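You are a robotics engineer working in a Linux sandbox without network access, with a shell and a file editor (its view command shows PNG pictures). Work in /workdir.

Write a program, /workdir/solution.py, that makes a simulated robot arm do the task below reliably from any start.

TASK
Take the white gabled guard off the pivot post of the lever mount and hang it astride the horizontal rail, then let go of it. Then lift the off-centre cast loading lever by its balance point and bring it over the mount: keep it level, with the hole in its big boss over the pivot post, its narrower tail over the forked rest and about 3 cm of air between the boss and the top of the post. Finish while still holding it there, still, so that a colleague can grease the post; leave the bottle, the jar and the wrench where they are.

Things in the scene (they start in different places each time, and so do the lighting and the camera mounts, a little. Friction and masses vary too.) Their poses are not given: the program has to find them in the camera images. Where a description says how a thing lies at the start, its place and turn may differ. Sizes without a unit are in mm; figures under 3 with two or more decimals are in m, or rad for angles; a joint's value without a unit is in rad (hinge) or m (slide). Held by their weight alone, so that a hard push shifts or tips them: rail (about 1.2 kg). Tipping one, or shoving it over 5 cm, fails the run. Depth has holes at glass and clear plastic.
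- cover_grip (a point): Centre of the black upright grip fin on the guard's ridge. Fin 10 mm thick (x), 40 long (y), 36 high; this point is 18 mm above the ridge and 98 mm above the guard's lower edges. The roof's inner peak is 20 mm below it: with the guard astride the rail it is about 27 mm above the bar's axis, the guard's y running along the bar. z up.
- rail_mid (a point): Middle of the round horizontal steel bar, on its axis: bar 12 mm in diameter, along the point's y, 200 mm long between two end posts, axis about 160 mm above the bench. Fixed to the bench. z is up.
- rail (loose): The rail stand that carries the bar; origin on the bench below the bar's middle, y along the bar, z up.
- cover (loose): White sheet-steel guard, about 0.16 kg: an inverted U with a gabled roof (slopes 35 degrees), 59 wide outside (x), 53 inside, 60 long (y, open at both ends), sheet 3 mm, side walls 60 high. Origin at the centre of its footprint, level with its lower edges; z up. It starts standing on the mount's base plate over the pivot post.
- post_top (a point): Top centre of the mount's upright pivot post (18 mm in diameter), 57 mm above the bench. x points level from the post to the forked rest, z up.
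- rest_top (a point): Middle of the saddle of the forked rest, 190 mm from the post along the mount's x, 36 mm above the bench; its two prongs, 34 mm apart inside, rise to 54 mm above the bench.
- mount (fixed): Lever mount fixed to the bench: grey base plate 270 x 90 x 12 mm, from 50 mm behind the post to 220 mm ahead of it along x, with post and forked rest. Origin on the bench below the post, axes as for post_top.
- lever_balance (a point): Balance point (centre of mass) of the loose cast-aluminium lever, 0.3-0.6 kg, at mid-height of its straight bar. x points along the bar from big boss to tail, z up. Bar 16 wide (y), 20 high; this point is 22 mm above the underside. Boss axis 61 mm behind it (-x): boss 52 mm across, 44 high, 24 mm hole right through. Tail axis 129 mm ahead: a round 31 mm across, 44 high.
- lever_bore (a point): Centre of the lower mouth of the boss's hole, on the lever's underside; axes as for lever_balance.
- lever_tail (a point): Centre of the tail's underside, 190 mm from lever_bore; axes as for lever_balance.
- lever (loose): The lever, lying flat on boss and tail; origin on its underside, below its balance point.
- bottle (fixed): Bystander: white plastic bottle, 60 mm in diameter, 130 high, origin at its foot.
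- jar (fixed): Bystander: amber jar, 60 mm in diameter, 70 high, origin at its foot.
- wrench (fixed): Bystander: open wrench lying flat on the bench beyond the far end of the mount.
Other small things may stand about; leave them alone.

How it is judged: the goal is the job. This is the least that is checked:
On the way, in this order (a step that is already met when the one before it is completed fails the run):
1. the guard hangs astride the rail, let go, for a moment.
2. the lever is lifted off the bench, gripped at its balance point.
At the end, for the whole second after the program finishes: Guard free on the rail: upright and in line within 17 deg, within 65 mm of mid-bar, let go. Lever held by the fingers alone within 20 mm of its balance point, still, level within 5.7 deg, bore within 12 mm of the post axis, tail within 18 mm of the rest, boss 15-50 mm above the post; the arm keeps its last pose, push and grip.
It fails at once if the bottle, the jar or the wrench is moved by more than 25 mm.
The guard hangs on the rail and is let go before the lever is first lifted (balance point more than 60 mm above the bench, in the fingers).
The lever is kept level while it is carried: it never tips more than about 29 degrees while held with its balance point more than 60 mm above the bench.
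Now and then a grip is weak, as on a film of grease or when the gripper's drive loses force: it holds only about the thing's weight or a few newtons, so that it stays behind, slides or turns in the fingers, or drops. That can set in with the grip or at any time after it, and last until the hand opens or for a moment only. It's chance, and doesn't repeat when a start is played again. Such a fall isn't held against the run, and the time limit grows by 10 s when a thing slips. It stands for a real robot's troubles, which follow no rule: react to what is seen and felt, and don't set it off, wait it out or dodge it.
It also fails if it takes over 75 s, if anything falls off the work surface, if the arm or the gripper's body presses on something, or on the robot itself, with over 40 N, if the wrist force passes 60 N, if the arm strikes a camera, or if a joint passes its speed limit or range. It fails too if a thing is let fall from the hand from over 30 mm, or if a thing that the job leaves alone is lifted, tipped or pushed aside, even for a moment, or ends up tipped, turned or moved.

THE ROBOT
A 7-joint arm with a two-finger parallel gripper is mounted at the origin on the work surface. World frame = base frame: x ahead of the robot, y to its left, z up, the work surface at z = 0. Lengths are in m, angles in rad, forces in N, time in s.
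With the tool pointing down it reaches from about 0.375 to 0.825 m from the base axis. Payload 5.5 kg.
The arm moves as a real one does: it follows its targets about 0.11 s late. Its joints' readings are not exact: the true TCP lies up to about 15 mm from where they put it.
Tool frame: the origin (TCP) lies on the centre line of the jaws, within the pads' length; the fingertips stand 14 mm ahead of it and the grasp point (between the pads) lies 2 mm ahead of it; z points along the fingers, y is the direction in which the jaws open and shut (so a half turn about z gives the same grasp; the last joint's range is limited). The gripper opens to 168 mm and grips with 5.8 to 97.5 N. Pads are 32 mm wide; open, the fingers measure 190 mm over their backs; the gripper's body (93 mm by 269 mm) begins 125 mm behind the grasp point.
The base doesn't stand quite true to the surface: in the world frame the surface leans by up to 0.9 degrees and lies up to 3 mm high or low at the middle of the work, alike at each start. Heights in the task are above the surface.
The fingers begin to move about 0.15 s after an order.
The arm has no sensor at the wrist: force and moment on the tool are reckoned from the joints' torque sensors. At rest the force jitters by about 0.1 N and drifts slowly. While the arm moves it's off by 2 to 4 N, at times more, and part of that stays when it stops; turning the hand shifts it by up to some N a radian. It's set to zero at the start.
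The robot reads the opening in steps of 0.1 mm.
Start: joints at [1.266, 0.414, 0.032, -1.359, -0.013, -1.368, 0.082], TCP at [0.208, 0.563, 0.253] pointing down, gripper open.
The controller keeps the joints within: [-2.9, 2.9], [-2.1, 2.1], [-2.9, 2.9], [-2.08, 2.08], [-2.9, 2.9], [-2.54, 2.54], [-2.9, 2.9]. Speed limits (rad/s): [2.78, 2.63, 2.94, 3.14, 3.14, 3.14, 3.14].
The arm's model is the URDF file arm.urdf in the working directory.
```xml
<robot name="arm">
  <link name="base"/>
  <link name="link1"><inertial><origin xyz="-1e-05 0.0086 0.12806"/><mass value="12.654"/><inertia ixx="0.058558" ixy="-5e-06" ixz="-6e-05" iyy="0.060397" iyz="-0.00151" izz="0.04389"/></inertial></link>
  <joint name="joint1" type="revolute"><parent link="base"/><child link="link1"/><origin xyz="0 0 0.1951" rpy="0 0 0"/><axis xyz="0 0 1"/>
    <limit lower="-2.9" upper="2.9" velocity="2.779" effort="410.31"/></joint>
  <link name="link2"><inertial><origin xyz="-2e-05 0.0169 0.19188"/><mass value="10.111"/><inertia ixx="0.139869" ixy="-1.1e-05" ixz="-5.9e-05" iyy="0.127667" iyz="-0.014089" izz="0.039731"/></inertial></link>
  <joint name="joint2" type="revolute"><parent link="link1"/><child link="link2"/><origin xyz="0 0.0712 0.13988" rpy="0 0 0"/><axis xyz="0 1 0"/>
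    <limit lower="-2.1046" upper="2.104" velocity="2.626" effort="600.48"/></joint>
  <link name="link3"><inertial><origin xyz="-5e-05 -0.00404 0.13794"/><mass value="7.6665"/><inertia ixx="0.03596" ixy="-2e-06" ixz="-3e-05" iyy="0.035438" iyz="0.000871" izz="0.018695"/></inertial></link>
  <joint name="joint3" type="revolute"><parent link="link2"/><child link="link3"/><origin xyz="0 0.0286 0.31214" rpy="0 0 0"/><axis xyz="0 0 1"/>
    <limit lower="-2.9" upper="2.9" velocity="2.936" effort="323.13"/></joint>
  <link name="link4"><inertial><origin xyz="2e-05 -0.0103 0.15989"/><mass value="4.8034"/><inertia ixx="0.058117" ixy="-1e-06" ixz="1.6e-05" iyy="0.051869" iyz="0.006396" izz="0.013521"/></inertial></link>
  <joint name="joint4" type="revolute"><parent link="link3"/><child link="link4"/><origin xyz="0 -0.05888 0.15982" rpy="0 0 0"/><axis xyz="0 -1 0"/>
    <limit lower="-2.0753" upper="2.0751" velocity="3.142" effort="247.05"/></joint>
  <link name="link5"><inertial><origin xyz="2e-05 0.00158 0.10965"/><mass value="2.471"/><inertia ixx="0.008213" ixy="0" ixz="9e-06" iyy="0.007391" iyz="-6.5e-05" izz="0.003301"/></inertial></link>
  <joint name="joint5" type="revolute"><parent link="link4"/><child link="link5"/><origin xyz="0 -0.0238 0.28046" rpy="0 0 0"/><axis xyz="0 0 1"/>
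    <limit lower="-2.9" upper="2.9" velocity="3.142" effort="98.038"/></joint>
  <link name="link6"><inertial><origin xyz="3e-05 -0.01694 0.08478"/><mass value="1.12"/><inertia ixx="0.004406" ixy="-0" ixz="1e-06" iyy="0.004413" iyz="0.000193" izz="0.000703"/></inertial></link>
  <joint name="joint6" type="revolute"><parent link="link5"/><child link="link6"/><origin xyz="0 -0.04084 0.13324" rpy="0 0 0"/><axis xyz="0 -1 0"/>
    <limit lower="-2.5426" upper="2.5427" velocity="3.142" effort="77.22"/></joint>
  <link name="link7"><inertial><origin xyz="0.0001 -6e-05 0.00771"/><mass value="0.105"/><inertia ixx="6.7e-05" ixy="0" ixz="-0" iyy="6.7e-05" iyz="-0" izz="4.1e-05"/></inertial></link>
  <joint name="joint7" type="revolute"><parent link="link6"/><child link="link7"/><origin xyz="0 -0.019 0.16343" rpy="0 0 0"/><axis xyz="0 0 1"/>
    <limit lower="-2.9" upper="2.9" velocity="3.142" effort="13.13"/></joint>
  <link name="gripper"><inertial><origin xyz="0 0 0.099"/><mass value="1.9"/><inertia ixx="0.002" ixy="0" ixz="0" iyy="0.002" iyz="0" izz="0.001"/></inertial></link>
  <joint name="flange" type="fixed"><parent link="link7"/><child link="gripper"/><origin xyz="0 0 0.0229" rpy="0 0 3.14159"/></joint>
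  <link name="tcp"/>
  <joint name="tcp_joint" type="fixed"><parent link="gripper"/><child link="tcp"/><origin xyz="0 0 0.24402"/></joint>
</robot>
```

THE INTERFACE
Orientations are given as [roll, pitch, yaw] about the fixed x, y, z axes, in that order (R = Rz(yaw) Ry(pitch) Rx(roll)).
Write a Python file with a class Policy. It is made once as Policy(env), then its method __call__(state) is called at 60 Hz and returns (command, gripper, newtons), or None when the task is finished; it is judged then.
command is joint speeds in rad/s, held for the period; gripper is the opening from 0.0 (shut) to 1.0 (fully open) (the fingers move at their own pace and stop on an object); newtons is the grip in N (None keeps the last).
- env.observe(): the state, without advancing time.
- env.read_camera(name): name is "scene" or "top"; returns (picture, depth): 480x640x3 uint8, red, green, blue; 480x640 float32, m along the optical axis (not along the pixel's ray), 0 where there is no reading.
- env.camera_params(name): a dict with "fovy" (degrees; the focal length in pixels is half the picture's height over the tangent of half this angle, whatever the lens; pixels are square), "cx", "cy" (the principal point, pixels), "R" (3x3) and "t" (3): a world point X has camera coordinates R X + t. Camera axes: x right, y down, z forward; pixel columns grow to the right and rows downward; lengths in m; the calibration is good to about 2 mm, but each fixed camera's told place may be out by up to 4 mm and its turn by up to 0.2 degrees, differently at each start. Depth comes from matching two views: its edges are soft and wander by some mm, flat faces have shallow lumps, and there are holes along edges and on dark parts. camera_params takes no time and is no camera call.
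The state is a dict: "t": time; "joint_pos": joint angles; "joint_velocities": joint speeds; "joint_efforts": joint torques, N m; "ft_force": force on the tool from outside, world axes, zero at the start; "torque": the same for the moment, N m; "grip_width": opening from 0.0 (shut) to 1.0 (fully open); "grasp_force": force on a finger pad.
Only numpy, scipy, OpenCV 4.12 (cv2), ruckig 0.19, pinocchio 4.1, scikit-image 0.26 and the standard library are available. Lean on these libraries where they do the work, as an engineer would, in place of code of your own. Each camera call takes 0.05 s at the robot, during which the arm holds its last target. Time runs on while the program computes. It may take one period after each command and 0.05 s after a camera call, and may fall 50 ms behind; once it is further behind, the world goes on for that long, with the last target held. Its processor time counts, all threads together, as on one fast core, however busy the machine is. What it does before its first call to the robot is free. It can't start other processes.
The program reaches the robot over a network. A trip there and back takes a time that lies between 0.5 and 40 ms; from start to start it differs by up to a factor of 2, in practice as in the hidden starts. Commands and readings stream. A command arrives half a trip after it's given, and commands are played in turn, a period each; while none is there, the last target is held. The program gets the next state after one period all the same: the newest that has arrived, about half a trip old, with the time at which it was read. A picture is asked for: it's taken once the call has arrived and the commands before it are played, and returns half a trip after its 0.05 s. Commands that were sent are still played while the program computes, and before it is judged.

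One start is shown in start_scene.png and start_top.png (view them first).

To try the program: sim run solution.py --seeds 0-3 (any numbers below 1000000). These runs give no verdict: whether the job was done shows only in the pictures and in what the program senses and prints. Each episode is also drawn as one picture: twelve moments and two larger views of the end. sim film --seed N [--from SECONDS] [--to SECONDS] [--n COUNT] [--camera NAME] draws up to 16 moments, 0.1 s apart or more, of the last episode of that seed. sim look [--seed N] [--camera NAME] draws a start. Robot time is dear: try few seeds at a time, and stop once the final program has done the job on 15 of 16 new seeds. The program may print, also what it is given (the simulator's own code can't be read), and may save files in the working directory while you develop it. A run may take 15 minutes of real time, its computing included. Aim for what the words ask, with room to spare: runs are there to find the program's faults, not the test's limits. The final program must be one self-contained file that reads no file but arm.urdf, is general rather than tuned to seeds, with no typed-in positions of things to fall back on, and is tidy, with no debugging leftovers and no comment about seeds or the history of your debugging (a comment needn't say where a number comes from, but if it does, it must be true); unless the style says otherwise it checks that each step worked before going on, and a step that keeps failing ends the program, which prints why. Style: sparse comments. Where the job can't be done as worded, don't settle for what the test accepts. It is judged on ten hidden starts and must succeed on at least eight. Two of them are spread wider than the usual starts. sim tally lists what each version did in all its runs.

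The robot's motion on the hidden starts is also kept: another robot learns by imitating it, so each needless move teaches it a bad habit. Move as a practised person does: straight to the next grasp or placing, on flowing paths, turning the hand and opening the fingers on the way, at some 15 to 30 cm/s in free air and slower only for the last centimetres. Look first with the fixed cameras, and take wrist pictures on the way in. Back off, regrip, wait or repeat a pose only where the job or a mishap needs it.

```bash
cd /workdir; ls -la; sim --help; cat arm.urdf | head -5; nproc; python3 --version
```

View /workdir/start_scene.png

View /workdir/start_top.png

```text
total 836
drwxr-xr-x  3 agent agent   4096 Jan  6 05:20 .
drwxr-xr-x 23 root  root    4096 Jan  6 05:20 ..
-rw-r--r--  1 agent agent   3487 Jan  1  1970 arm.urdf
drwxr-xr-x  2 agent agent   4096 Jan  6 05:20 pics
-rw-r--r--  1 agent agent 431895 Jan  1  1970 start_scene.png
-rw-r--r--  1 agent agent 405026 Jan  1  1970 start_top.png
usage: sim [-h] {run,look,film,tally} ...

positional arguments:
  {run,look,film,tally}

options:
  -h, --help            show this help message and exit
<robot name="arm">
  <link name="base"/>
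  <link name="link1"><inertial><origin xyz="-1e-05 0.0086 0.12806"/><mass value="12.654"/><inertia ixx="0.058558" ixy="-5e-06" ixz="-6e-05" iyy="0.060397" iyz="-0.00151" izz="0.04389"/></inertial></link>
  <joint name="joint1" type="revolute"><parent link="base"/><child link="link1"/><origin xyz="0 0 0.1951" rpy="0 0 0"/><axis xyz="0 0 1"/>
    <limit lower="-2.9" upper="2.9" velocity="2.779" effort="410.31"/></joint>
4
Python 3.13.15
```

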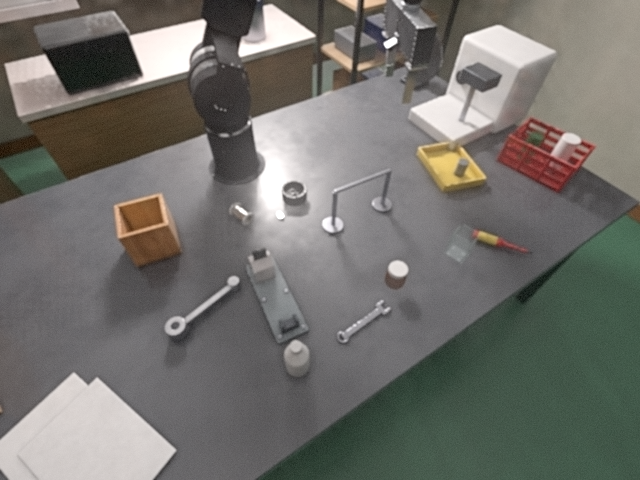

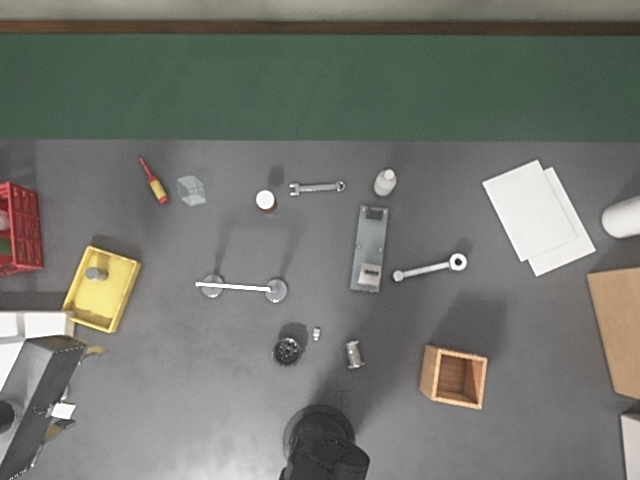

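```bash
cd /workdir; sim run --help; sim look --help; sim film --help; sim tally --help; ls pics; python3 -c "import matplotlib; print(matplotlib.__version__)"; pip list 2>/dev/null
```

```text
usage: sim run [-h] [--seeds SEEDS] [--film] program

positional arguments:
  program

options:
  -h, --help     show this help message and exit
  --seeds SEEDS
  --film
usage: sim look [-h] [--seed SEED] [--camera CAMERA]

options:
  -h, --help       show this help message and exit
  --seed SEED
  --camera CAMERA
usage: sim film [-h] [--seed SEED] [--from START] [--to STOP] [--n N]
                [--camera CAMERA]

options:
  -h, --help       show this help message and exit
  --seed SEED
  --from START
  --to STOP
  --n N
  --camera CAMERA
usage: sim tally [-h] [program]

positional arguments:
  program

options:
  -h, --help  show this help message and exit
Traceback (most recent call last):
  File "<string>", line 1, in <module>
    import matplotlib; print(matplotlib.__version__)
    ^^^^^^^^^^^^^^^^^
ModuleNotFoundError: No module named 'matplotlib'
```

```bash
cd /workdir; mkdir -p data; cat > cap.py <<'E'
import numpy as np, pickle, time, os
class Policy:
    def __init__(s, env):
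        s.env=env
        d={}
        d['state']=env.observe()
        for c in ('top','scene'):
            d[c]=[env.read_camera(c) for i in range(3)]
            d[c+'_p']=env.camera_params(c)
        d['state2']=env.observe()
        import hashlib
        h=hashlib.md5(np.asarray(d['top_p']['t']).tobytes()).hexdigest()[:6]
        pickle.dump(d,open(f'/workdir/data/cap_{h}.pkl','wb'))
        print(h, d['state'], d['state2']['t'], d['top_p'], d['scene_p'])
    def __call__(s, st):
        return None
E
time sim run cap.py --seeds 0-1; ls data pics
```

```text
seed 0: ran (1.61 s)
  peaks (forces smoothed over 0.04 s; joint_speed as a share of its limit): {'wrist_N': 0.04, 'joint_speed': 0.0}
  printed:
    4e0cbc {'t': 0.0, 'joint_pos': array([ 1.26550191,  0.41455755,  0.03215405, -1.35975594, -0.01312399,
           -1.36841919,  0.08150504]), 'joint_velocities': array([-8.14471233e-04, -4.36713777e-04, -7.76369323e-04, -2.26982918e-04,
            2.57407766e-04,  1.45865531e-03,  4.38433742e-05]), 'joint_efforts': array([-5.32151187e-01, -6.92324356e+01, -3.54064911e+00,  2.93134348e+01,
           -2.18815727e+00,  1.56990342e-01,  3.71244251e-03]), 'ft_force': array([0., 0., 0.]), 'torque': array([-0.00168062, -0.00108709, -0.00252793]), 'grasp_force': 0.0, 'grip_width': 1.0003339694656488} 0.3083 {'fovy': 62.29573444913393, 'cx': 321.4643613589607, 'cy': 246.12845719249393, 'R': array([[-0.0058434 , -0.99991862,  0.01134032],
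           [-0.98928431,  0.00412607, -0.14594358],
           [ 0.14588491, -0.01207161, -0.98922792]]), 't': array([-0.00813282,  0.5772785 ,  1.17365375])} {'fovy': 66.79137779807235, 'cx': 320.15735680040893, 'cy': 241.28737434662338, 'R': array([[ 0.58733398,  0.80928184, -0.01008436],
           [ 0.65503012, -0.48263074, -0.58138034],
           [-0.47536758,  0.33485887, -0.81356942]]), 't': array([-0.32841444, -0.29746401,  1.40634692])}
seed 1: ran (1.61 s)
  peaks (forces smoothed over 0.04 s; joint_speed as a share of its limit): {'wrist_N': 0.04, 'joint_speed': 0.0}
  printed:
    1338c4 {'t': 0.0, 'joint_pos': array([ 1.26550529,  0.41456065,  0.03214933, -1.3597593 , -0.01312303,
           -1.36841026,  0.08149836]), 'joint_velocities': array([-0.00069174, -0.00012502,  0.0008249 ,  0.00049909,  0.00036276,
            0.00082158,  0.0002843 ]), 'joint_efforts': array([-5.31617690e-01, -6.92284659e+01, -3.53874072e+00,  2.93181603e+01,
           -2.18462109e+00,  1.58514995e-01,  3.65028730e-03]), 'ft_force': array([0., 0., 0.]), 'torque': array([ 0.00249458, -0.00570749,  0.00168862]), 'grasp_force': 0.0, 'grip_width': 1.0003339694656488} 0.3083 {'fovy': 62.29573444913393, 'cx': 321.4643613589607, 'cy': 246.12845719249393, 'R': array([[-0.02031694, -0.9997622 ,  0.00792196],
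           [-0.98795637,  0.01886008, -0.15357897],
           [ 0.15339304, -0.01094681, -0.98810462]]), 't': array([0.01111964, 0.57405089, 1.19482471])} {'fovy': 66.79137779807235, 'cx': 320.15735680040893, 'cy': 241.28737434662338, 'R': array([[ 0.61366526,  0.78952899, -0.0076763 ],
           [ 0.62337973, -0.49044586, -0.60898323],
           [-0.48457472,  0.3689266 , -0.79314595]]), 't': array([-0.34757614, -0.27451014,  1.39073927])}
2 run
data:
cap_1338c4.pkl
cap_4e0cbc.pkl

pics:

real	0m3.999s
user	0m0.024s
sys	0m0.004s
```

```bash
cd /workdir; sed -i "s/print(h, .*/print(h)/" cap.py; sim run cap.py --seeds 2-11 | grep -v -e peaks -e printed | paste - - | tee data/names.txt
cat > vis.py <<'E'
import numpy as np, cv2, pickle, glob,os
def cloud(depth,p):
    f=240/np.tan(np.radians(p['fovy'])/2)
    v,u=np.mgrid[:480,:640]
    c=np.dstack([(u-p['cx'])/f*depth,(v-p['cy'])/f*depth,depth])
    return (c-p['t'])@p['R']
files=sorted(glob.glob('data/cap_*.pkl'),key=os.path.getmtime)
if __name__=='__main__':
    T=[];S=[]
    for f in files:
        d=pickle.load(open(f,'rb'))
        T.append(d['top'][0][0][120:440,100:580,::-1]); S.append(d['scene'][0][0][120:440,60:540,::-1])
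    for n,L in(('top',T),('scene',S)):
        cv2.imwrite(f'pics/all_{n}.png',np.vstack([np.hstack(L[i:i+3]) for i in range(0,12,3)]))
    d=pickle.load(open(files[0],'rb'))
    rows=[]
    for c,sl in(('top',np.s_[150:350,180:490]),('scene',np.s_[160:360,130:440])):
        im,de=d[c][0]; P=cloud(de,d[c+'_p'])
        z=cv2.applyColorMap(np.clip((P[...,2]+.02)/.14*255,0,255).astype(np.uint8),cv2.COLORMAP_TURBO); z[de==0]=0
        rows.append(np.vstack([cv2.resize(a[sl],None,fx=3,fy=3,interpolation=cv2.INTER_NEAREST) for a in(im[...,::-1],z)]))
    cv2.imwrite('pics/d.png',np.hstack(rows))
E
python3 vis.py
```

View /workdir/pics/all_top.png

View /workdir/pics/all_scene.png

View /workdir/pics/d.png

```text
seed 2: ran (1.61 s)	    5bc69b
seed 3: ran (1.61 s)	    640c0b
seed 4: ran (1.61 s)	    d90341
seed 5: ran (1.61 s)	    860be6
seed 6: ran (1.6 s)	    480708
seed 7: ran (1.61 s)	    fe5d12
seed 8: ran (1.61 s)	    7602e2
seed 9: ran (1.6 s)	    45ec62
seed 10: ran (1.61 s)	    7e8373
seed 11: ran (1.61 s)	    0aa331
10 run
```

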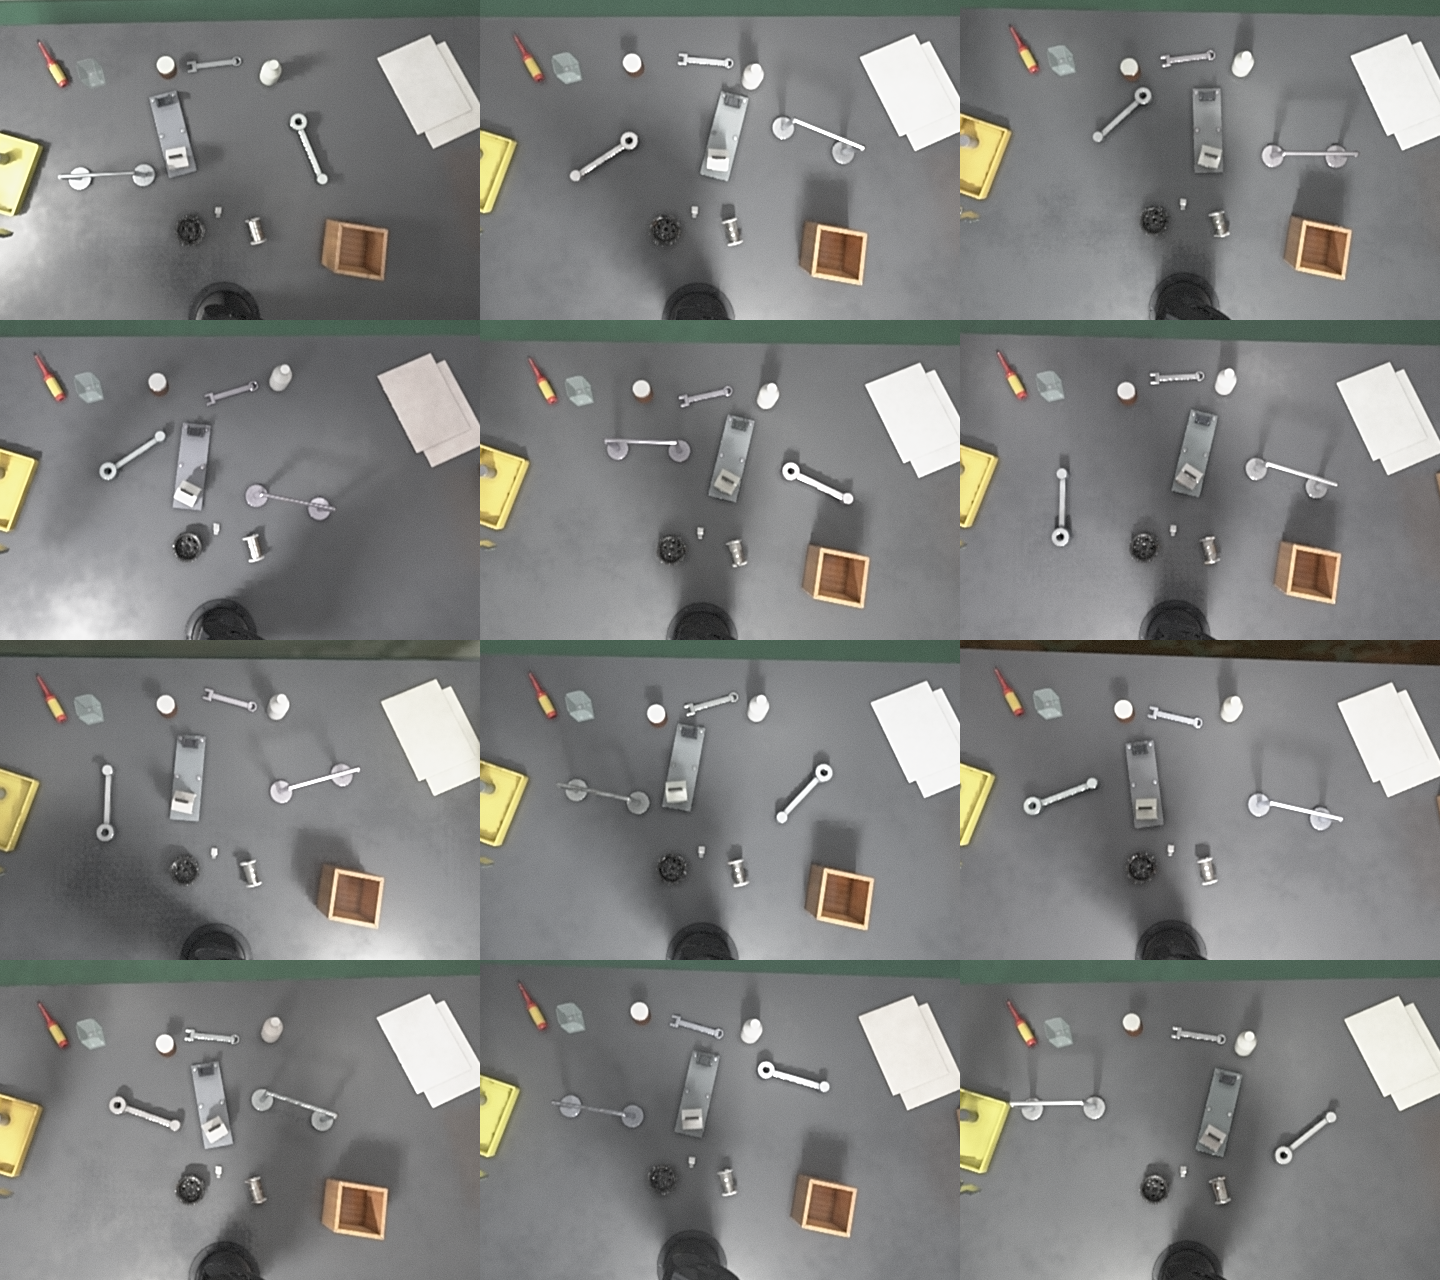

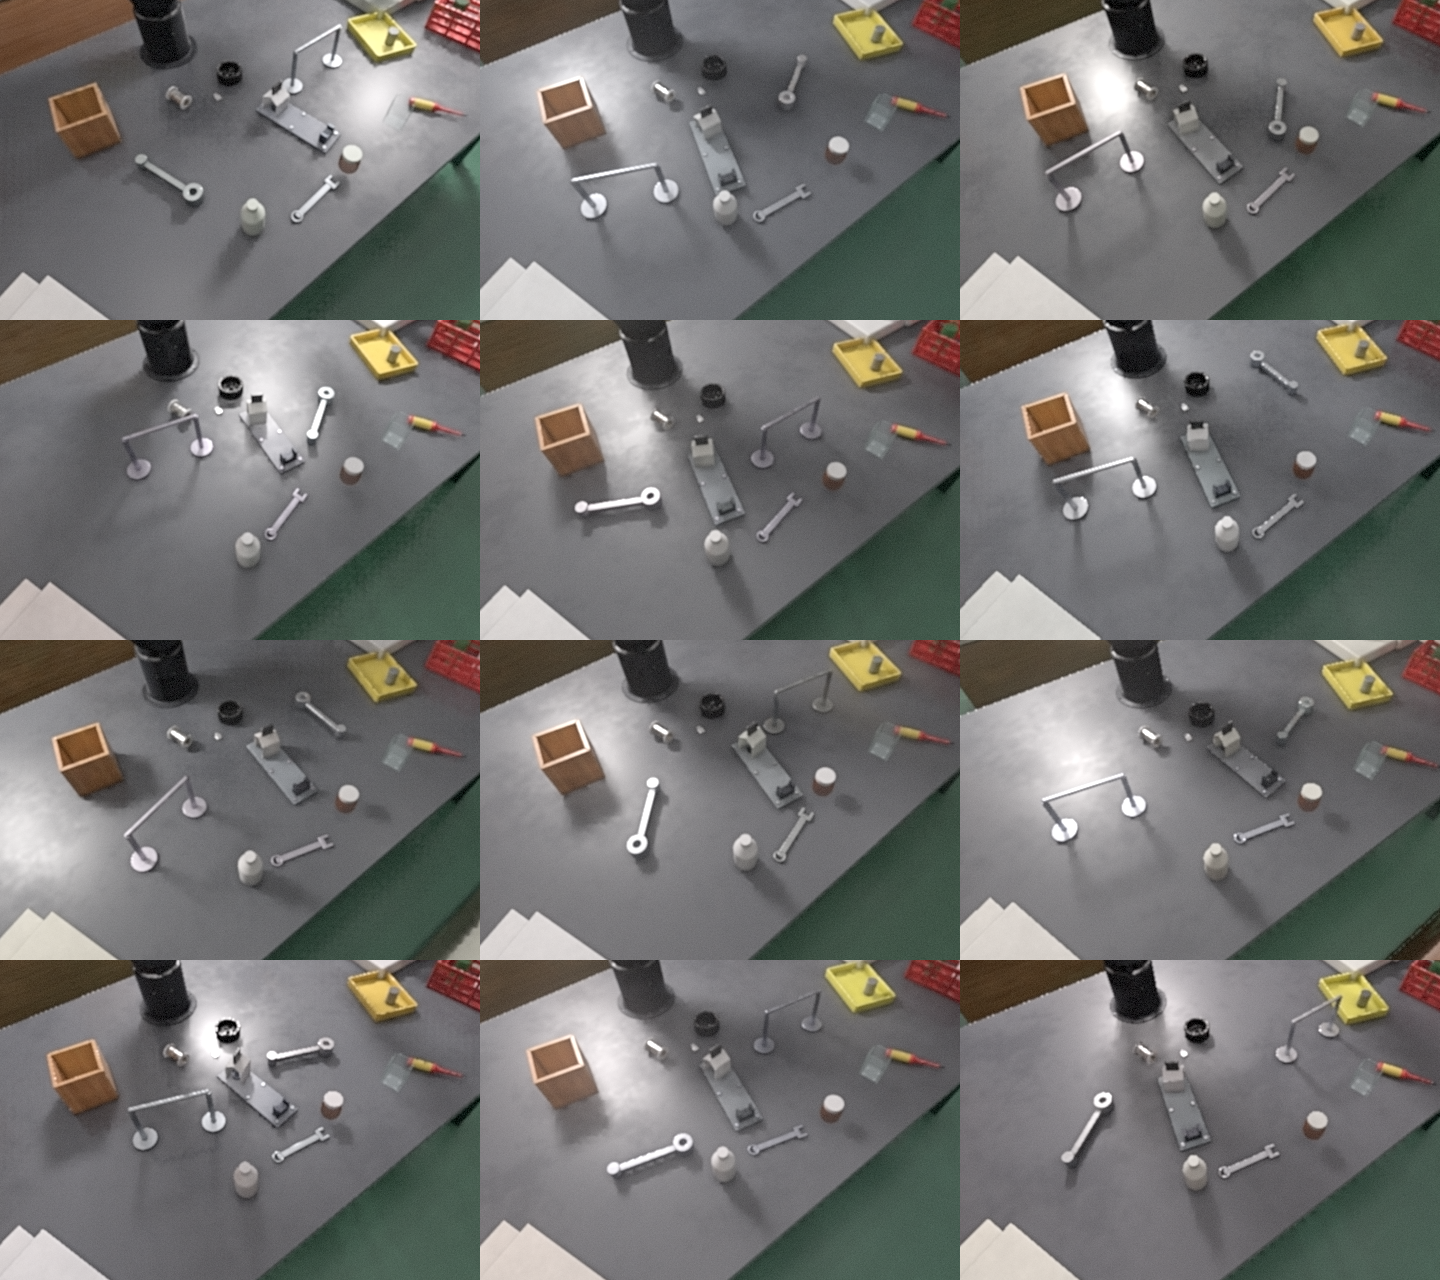

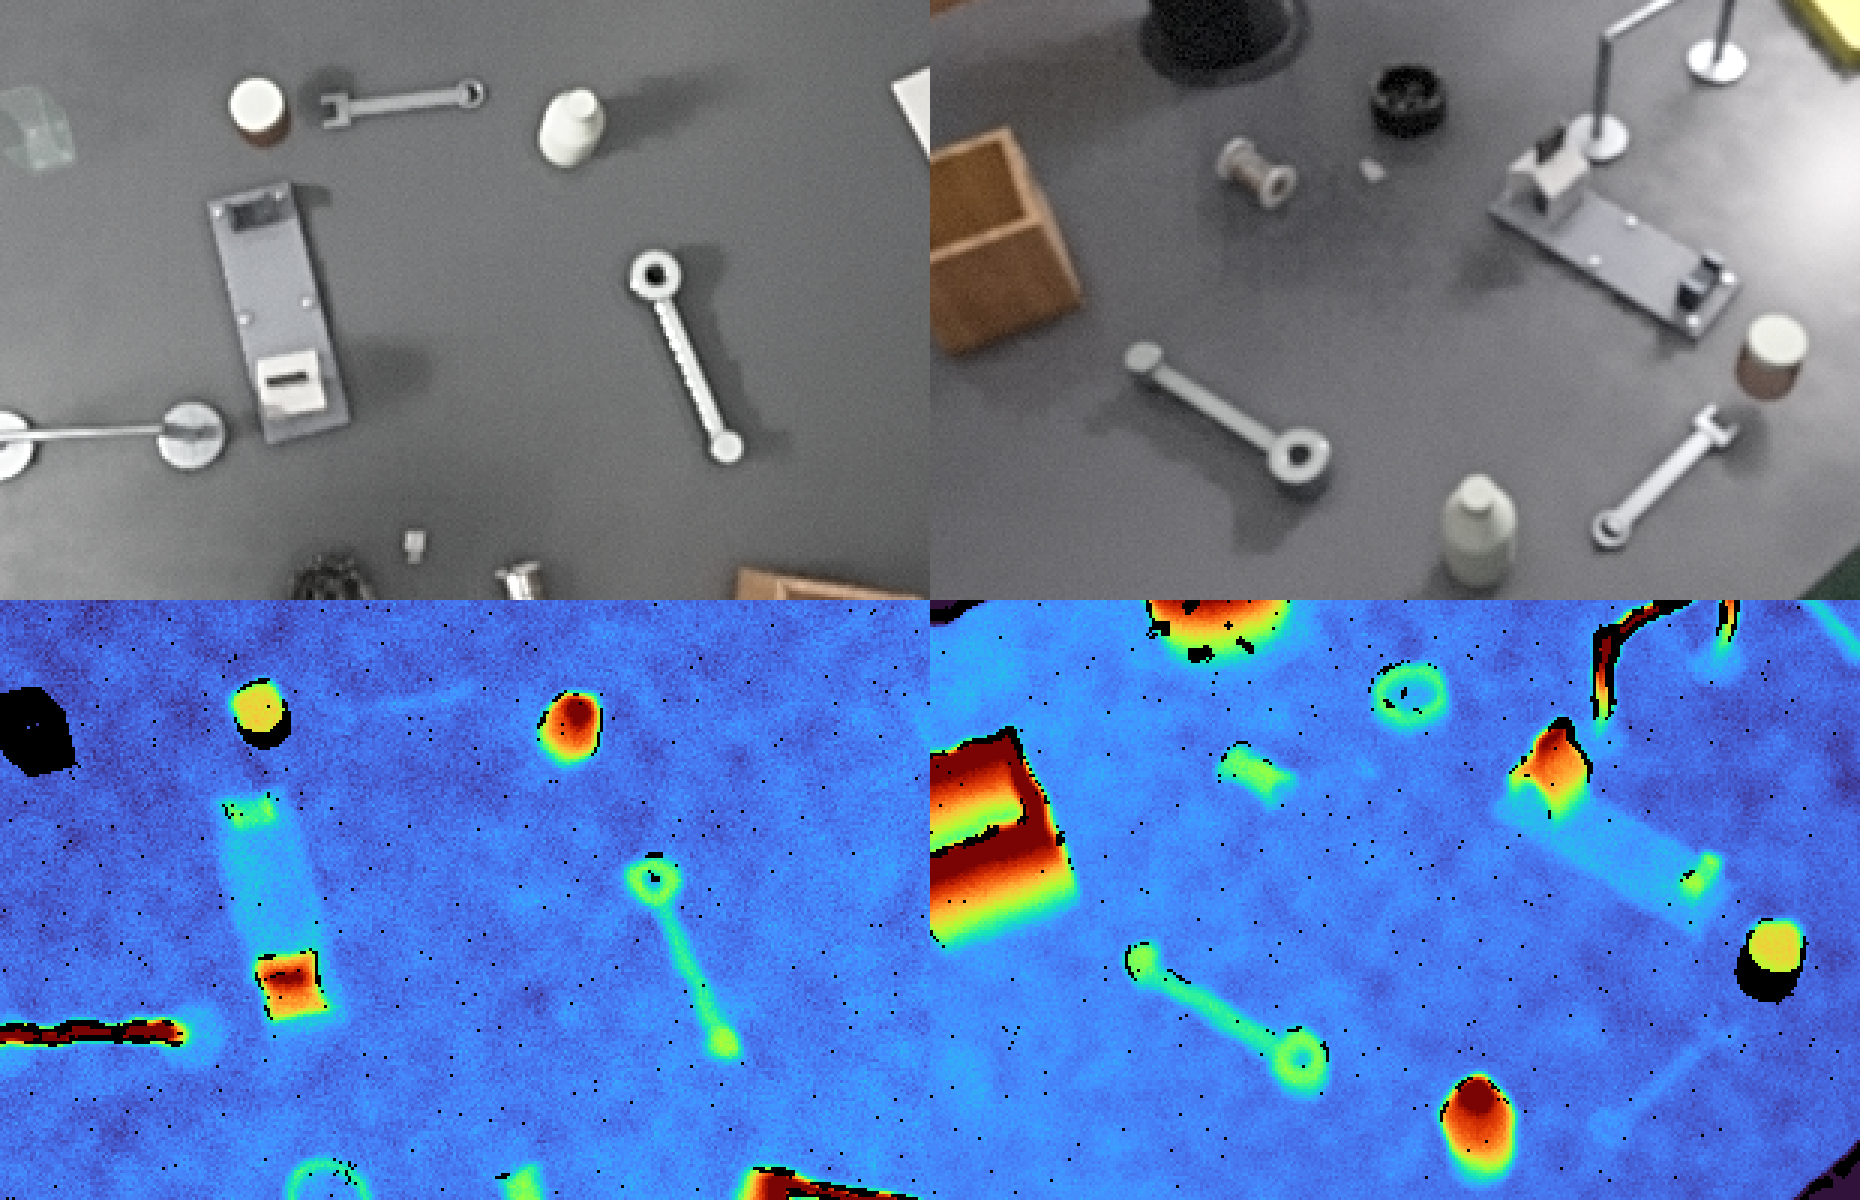

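```bash
cd /workdir; cat > a1.py <<'E'
from vis import *
for f in files[:12]:
    d=pickle.load(open(f,'rb'))
    for c in('top','scene'):
        p=d[c+'_p']; Ps=[cloud(de,p) for im,de in d[c]]
        P=Ps[0]; m=(np.abs(P[...,2])<.02)&(P[...,0]>.3)&(P[...,0]<.85)&(np.abs(P[...,1])<.45)
        for Q in Ps: m&=np.abs(Q[...,2])<.02
        for i in range(4):
            A=np.c_[P[m][:,0]-.55,P[m][:,1],np.ones(m.sum())]; co=np.linalg.lstsq(A,P[m][:,2],rcond=None)[0]
            r=P[...,2]-co[0]*(P[...,0]-.55)-co[1]*P[...,1]-co[2]; m&=np.abs(r)<.007
        dz=Ps[1][...,2]-Ps[0][...,2]
        print(c,np.round(-p['R'].T@p['t'],3),np.round(co*1000,1),'sd',round(r[m].std()*1e3,2),'temporal',round(dz[m].std()*1e3/1.414,2),'blur',round(cv2.GaussianBlur(np.where(m,dz,0),(0,0),3)[m].std()*1e3/1.414,2),round(cv2.GaussianBlur(np.where(m,r,0),(0,0),3)[m].std()*1e3,2))
d=pickle.load(open(files[0],'rb'))
rows=[]
for c,sl in(('top',np.s_[320:480,0:160]),('scene',np.s_[0:160,340:500])):
    im,de=d[c][0]; P=cloud(de,d[c+'_p'])
    z=cv2.applyColorMap(np.clip((P[...,2]-.2)/.3*255,0,255).astype(np.uint8),cv2.COLORMAP_TURBO); z[de==0]=0
    rows.append(np.vstack([cv2.resize(a[sl],None,fx=3.5,fy=3.5,interpolation=cv2.INTER_CUBIC) for a in(im[...,::-1],z)]))
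cv2.imwrite('pics/d.png',np.hstack(rows))
E
python3 a1.py; sim look --seed 0 --camera side; sim look --seed 0
```

View /workdir/pics/d.png

```text
top [0.384 0.013 1.269] [-9.9 -5.7 -0.1] sd 2.91 temporal 2.71 blur 0.8 1.12
scene [ 1.058 -0.373  0.933] [-7.8 -8.1  0.4] sd 2.47 temporal 2.01 blur 0.71 1.2
top [0.4   0.004 1.245] [-8.2 -8.  -0.4] sd 2.87 temporal 2.66 blur 0.81 1.12
scene [ 1.056 -0.349  0.968] [-9.8 -6.8  3.8] sd 2.52 temporal 2.11 blur 0.82 1.2
top [0.408 0.015 1.272] [ -6.5 -11.8   3.6] sd 2.94 temporal 2.73 blur 0.81 1.11
scene [ 1.075 -0.36   0.957] [ -5.8 -10.9   1. ] sd 2.52 temporal 2.07 blur 0.76 1.17
top [0.395 0.025 1.259] [-8.3 -8.8 -2. ] sd 2.93 temporal 2.73 blur 0.82 1.16
scene [ 1.062 -0.363  0.956] [ -8.7 -11.3  10. ] sd 2.49 temporal 2.02 blur 0.75 1.23
top [3.860e-01 1.000e-03 1.271e+00] [-7.1 -7.6 -5. ] sd 2.96 temporal 2.72 blur 0.81 1.13
scene [ 1.072 -0.335  0.955] [-11.3  -9.8   5.1] sd 2.5 temporal 2.04 blur 0.76 1.19
top [0.394 0.031 1.273] [ -4.1 -10.5   7.2] sd 2.95 temporal 2.72 blur 0.86 1.18
scene [ 1.076 -0.343  0.955] [-9.1 -6.6 -1.7] sd 2.52 temporal 2.09 blur 0.78 1.19
top [ 4.230e-01 -1.000e-03  1.259e+00] [ -6.8 -10.5   4.3] sd 2.93 temporal 2.68 blur 0.81 1.15
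scene [ 1.058 -0.358  0.961] [-5.9 -7.6  5.1] sd 2.57 temporal 2.06 blur 0.72 1.27
top [0.384 0.005 1.251] [-2.9 -9.3 -2.6] sd 2.9 temporal 2.68 blur 0.83 1.09
scene [ 1.049 -0.366  0.932] [-10.3  -9.1   4.8] sd 2.44 temporal 2.01 blur 0.77 1.15
top [0.414 0.023 1.263] [ -8.2 -10.3   4.7] sd 2.93 temporal 2.67 blur 0.79 1.18
scene [ 1.087 -0.352  0.93 ] [ -6.6 -11.7  -1.4] sd 2.45 temporal 2.06 blur 0.83 1.19
top [0.393 0.013 1.272] [ -6.1 -10.1  -4.8] sd 2.94 temporal 2.76 blur 0.82 1.08
scene [ 1.065 -0.343  0.941] [-6.7 -5.8  3.1] sd 2.47 temporal 2.05 blur 0.79 1.16
top [0.421 0.008 1.277] [-7.6 -5.9 -6.6] sd 2.94 temporal 2.78 blur 0.86 1.11
scene [ 1.06  -0.346  0.953] [-6.3 -7.5  2.9] sd 2.49 temporal 2.06 blur 0.77 1.2
top [0.392 0.006 1.278] [-10.  -10.3   5.2] sd 2.98 temporal 2.73 blur 0.84 1.23
scene [ 1.051 -0.333  0.954] [-10.  -10.    0.3] sd 2.47 temporal 2.05 blur 0.75 1.13
picture: /workdir/pics/look_2.png
refused: cameras: scene, top
```

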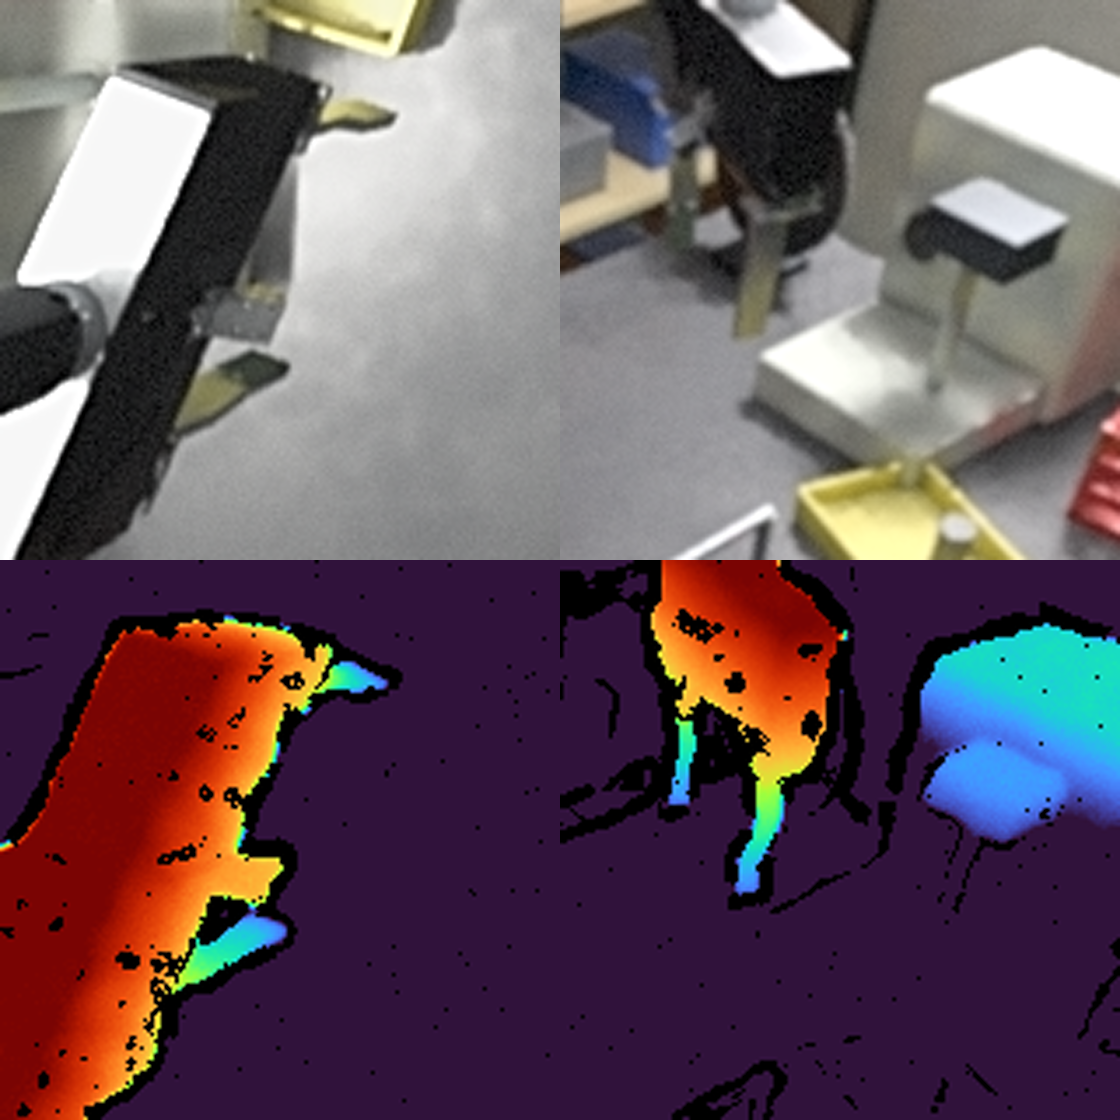

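```bash
cd /workdir; cat > cal.py <<'E'
import numpy as np, pickle, hashlib, pinocchio as pin
from scipy.spatial.transform import Rotation as Rot
M=pin.buildModelFromUrdf('/workdir/arm.urdf'); D=M.createData(); F=M.getFrameId('tcp')
def fk(q):
    pin.framesForwardKinematics(M,D,q); T=D.oMf[F]; return T.translation.copy(),T.rotation.copy()
def ik(q,p,R):
    q=q.copy()
    for i in range(3):
        a,B=fk(q); e=np.r_[p-a,pin.log3(R@B.T)]
        J=pin.computeFrameJacobian(M,D,q,F,pin.LOCAL_WORLD_ALIGNED); J[:,2]=0
        q+=J.T@np.linalg.solve(J@J.T+1e-5*np.eye(6),e)
    return q
def down(y): return Rot.from_euler('xyz',[np.pi,0,y]).as_matrix()
class Policy:
    def __init__(s, env):
        s.env=env; s.g=s.run(); s.log=[]; s.shots=[]
    def shot(s):
        d={'state':s.st,'qc':s.q.copy()}
        for c in('top','scene'):
            d[c]=[s.env.read_camera(c) for i in range(2)]; d[c+'_p']=s.env.camera_params(c)
        s.shots.append(d)
    def run(s):
        s.q=np.array(s.st['joint_pos']); p,R=fk(s.q); cur=np.r_[p,np.arctan2(R[1,0],R[0,0])]
        print(cur,R); s.shot()
        y0=cur[3]; b=np.pi/2*np.round(y0/(np.pi/2))
        if abs(np.sin(b))<.5: b-=np.pi/2
        for x,y,z,a,g in [(.5,.25,.24,b+.5,1),(.48,0,.22,b,.4),(.48,0,.22,b-np.pi/2,0),(.6,-.25,.24,b-2.3,.4),(.55,-.2,.23,b-np.pi,1),(.65,.2,.23,b-3.6,.3)]:
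            tg=np.array([x,y,z,a]); n=int(60*max(1.5,np.linalg.norm((tg-cur)[:3])*5))
            for i in range(n+25):
                u=min(1,(i+1)/n); w=cur+(tg-cur)*u**3*(10-15*u+6*u*u)
                q=ik(s.q,w[:3],down(w[3])); v=(q-s.q)*60; s.q=q
                yield v,g,30
            cur=tg; s.shot(); print(np.round(s.q,2))
        h=hashlib.md5(np.asarray(s.shots[0]['top_p']['t']).tobytes()).hexdigest()[:6]
        pickle.dump((s.shots,s.log),open(f'/workdir/data/cal_{h}.pkl','wb'))
    def __call__(s, st):
        s.st=st
        r=next(s.g,None); s.log.append((st,s.q.copy(),r)); return r
E
python3 -c "
from cal import *
q=np.array([1.266, 0.414, 0.032, -1.359, -0.013, -1.368, 0.082]);p,R=fk(q);print(p,R,np.arctan2(R[1,0],R[0,0]))
q[6]+=.1;p,R=fk(q);print(np.arctan2(R[1,0],R[0,0]))"
```

```text
[0.20821443 0.56308017 0.25264678] [[ 3.47484563e-01  9.37685700e-01  8.48462099e-05]
 [ 9.37685375e-01 -3.47484516e-01  8.05104523e-04]
 [ 7.84417742e-04 -2.00202343e-04 -9.99999672e-01]] 1.215909048618999
1.1159090216140326
```

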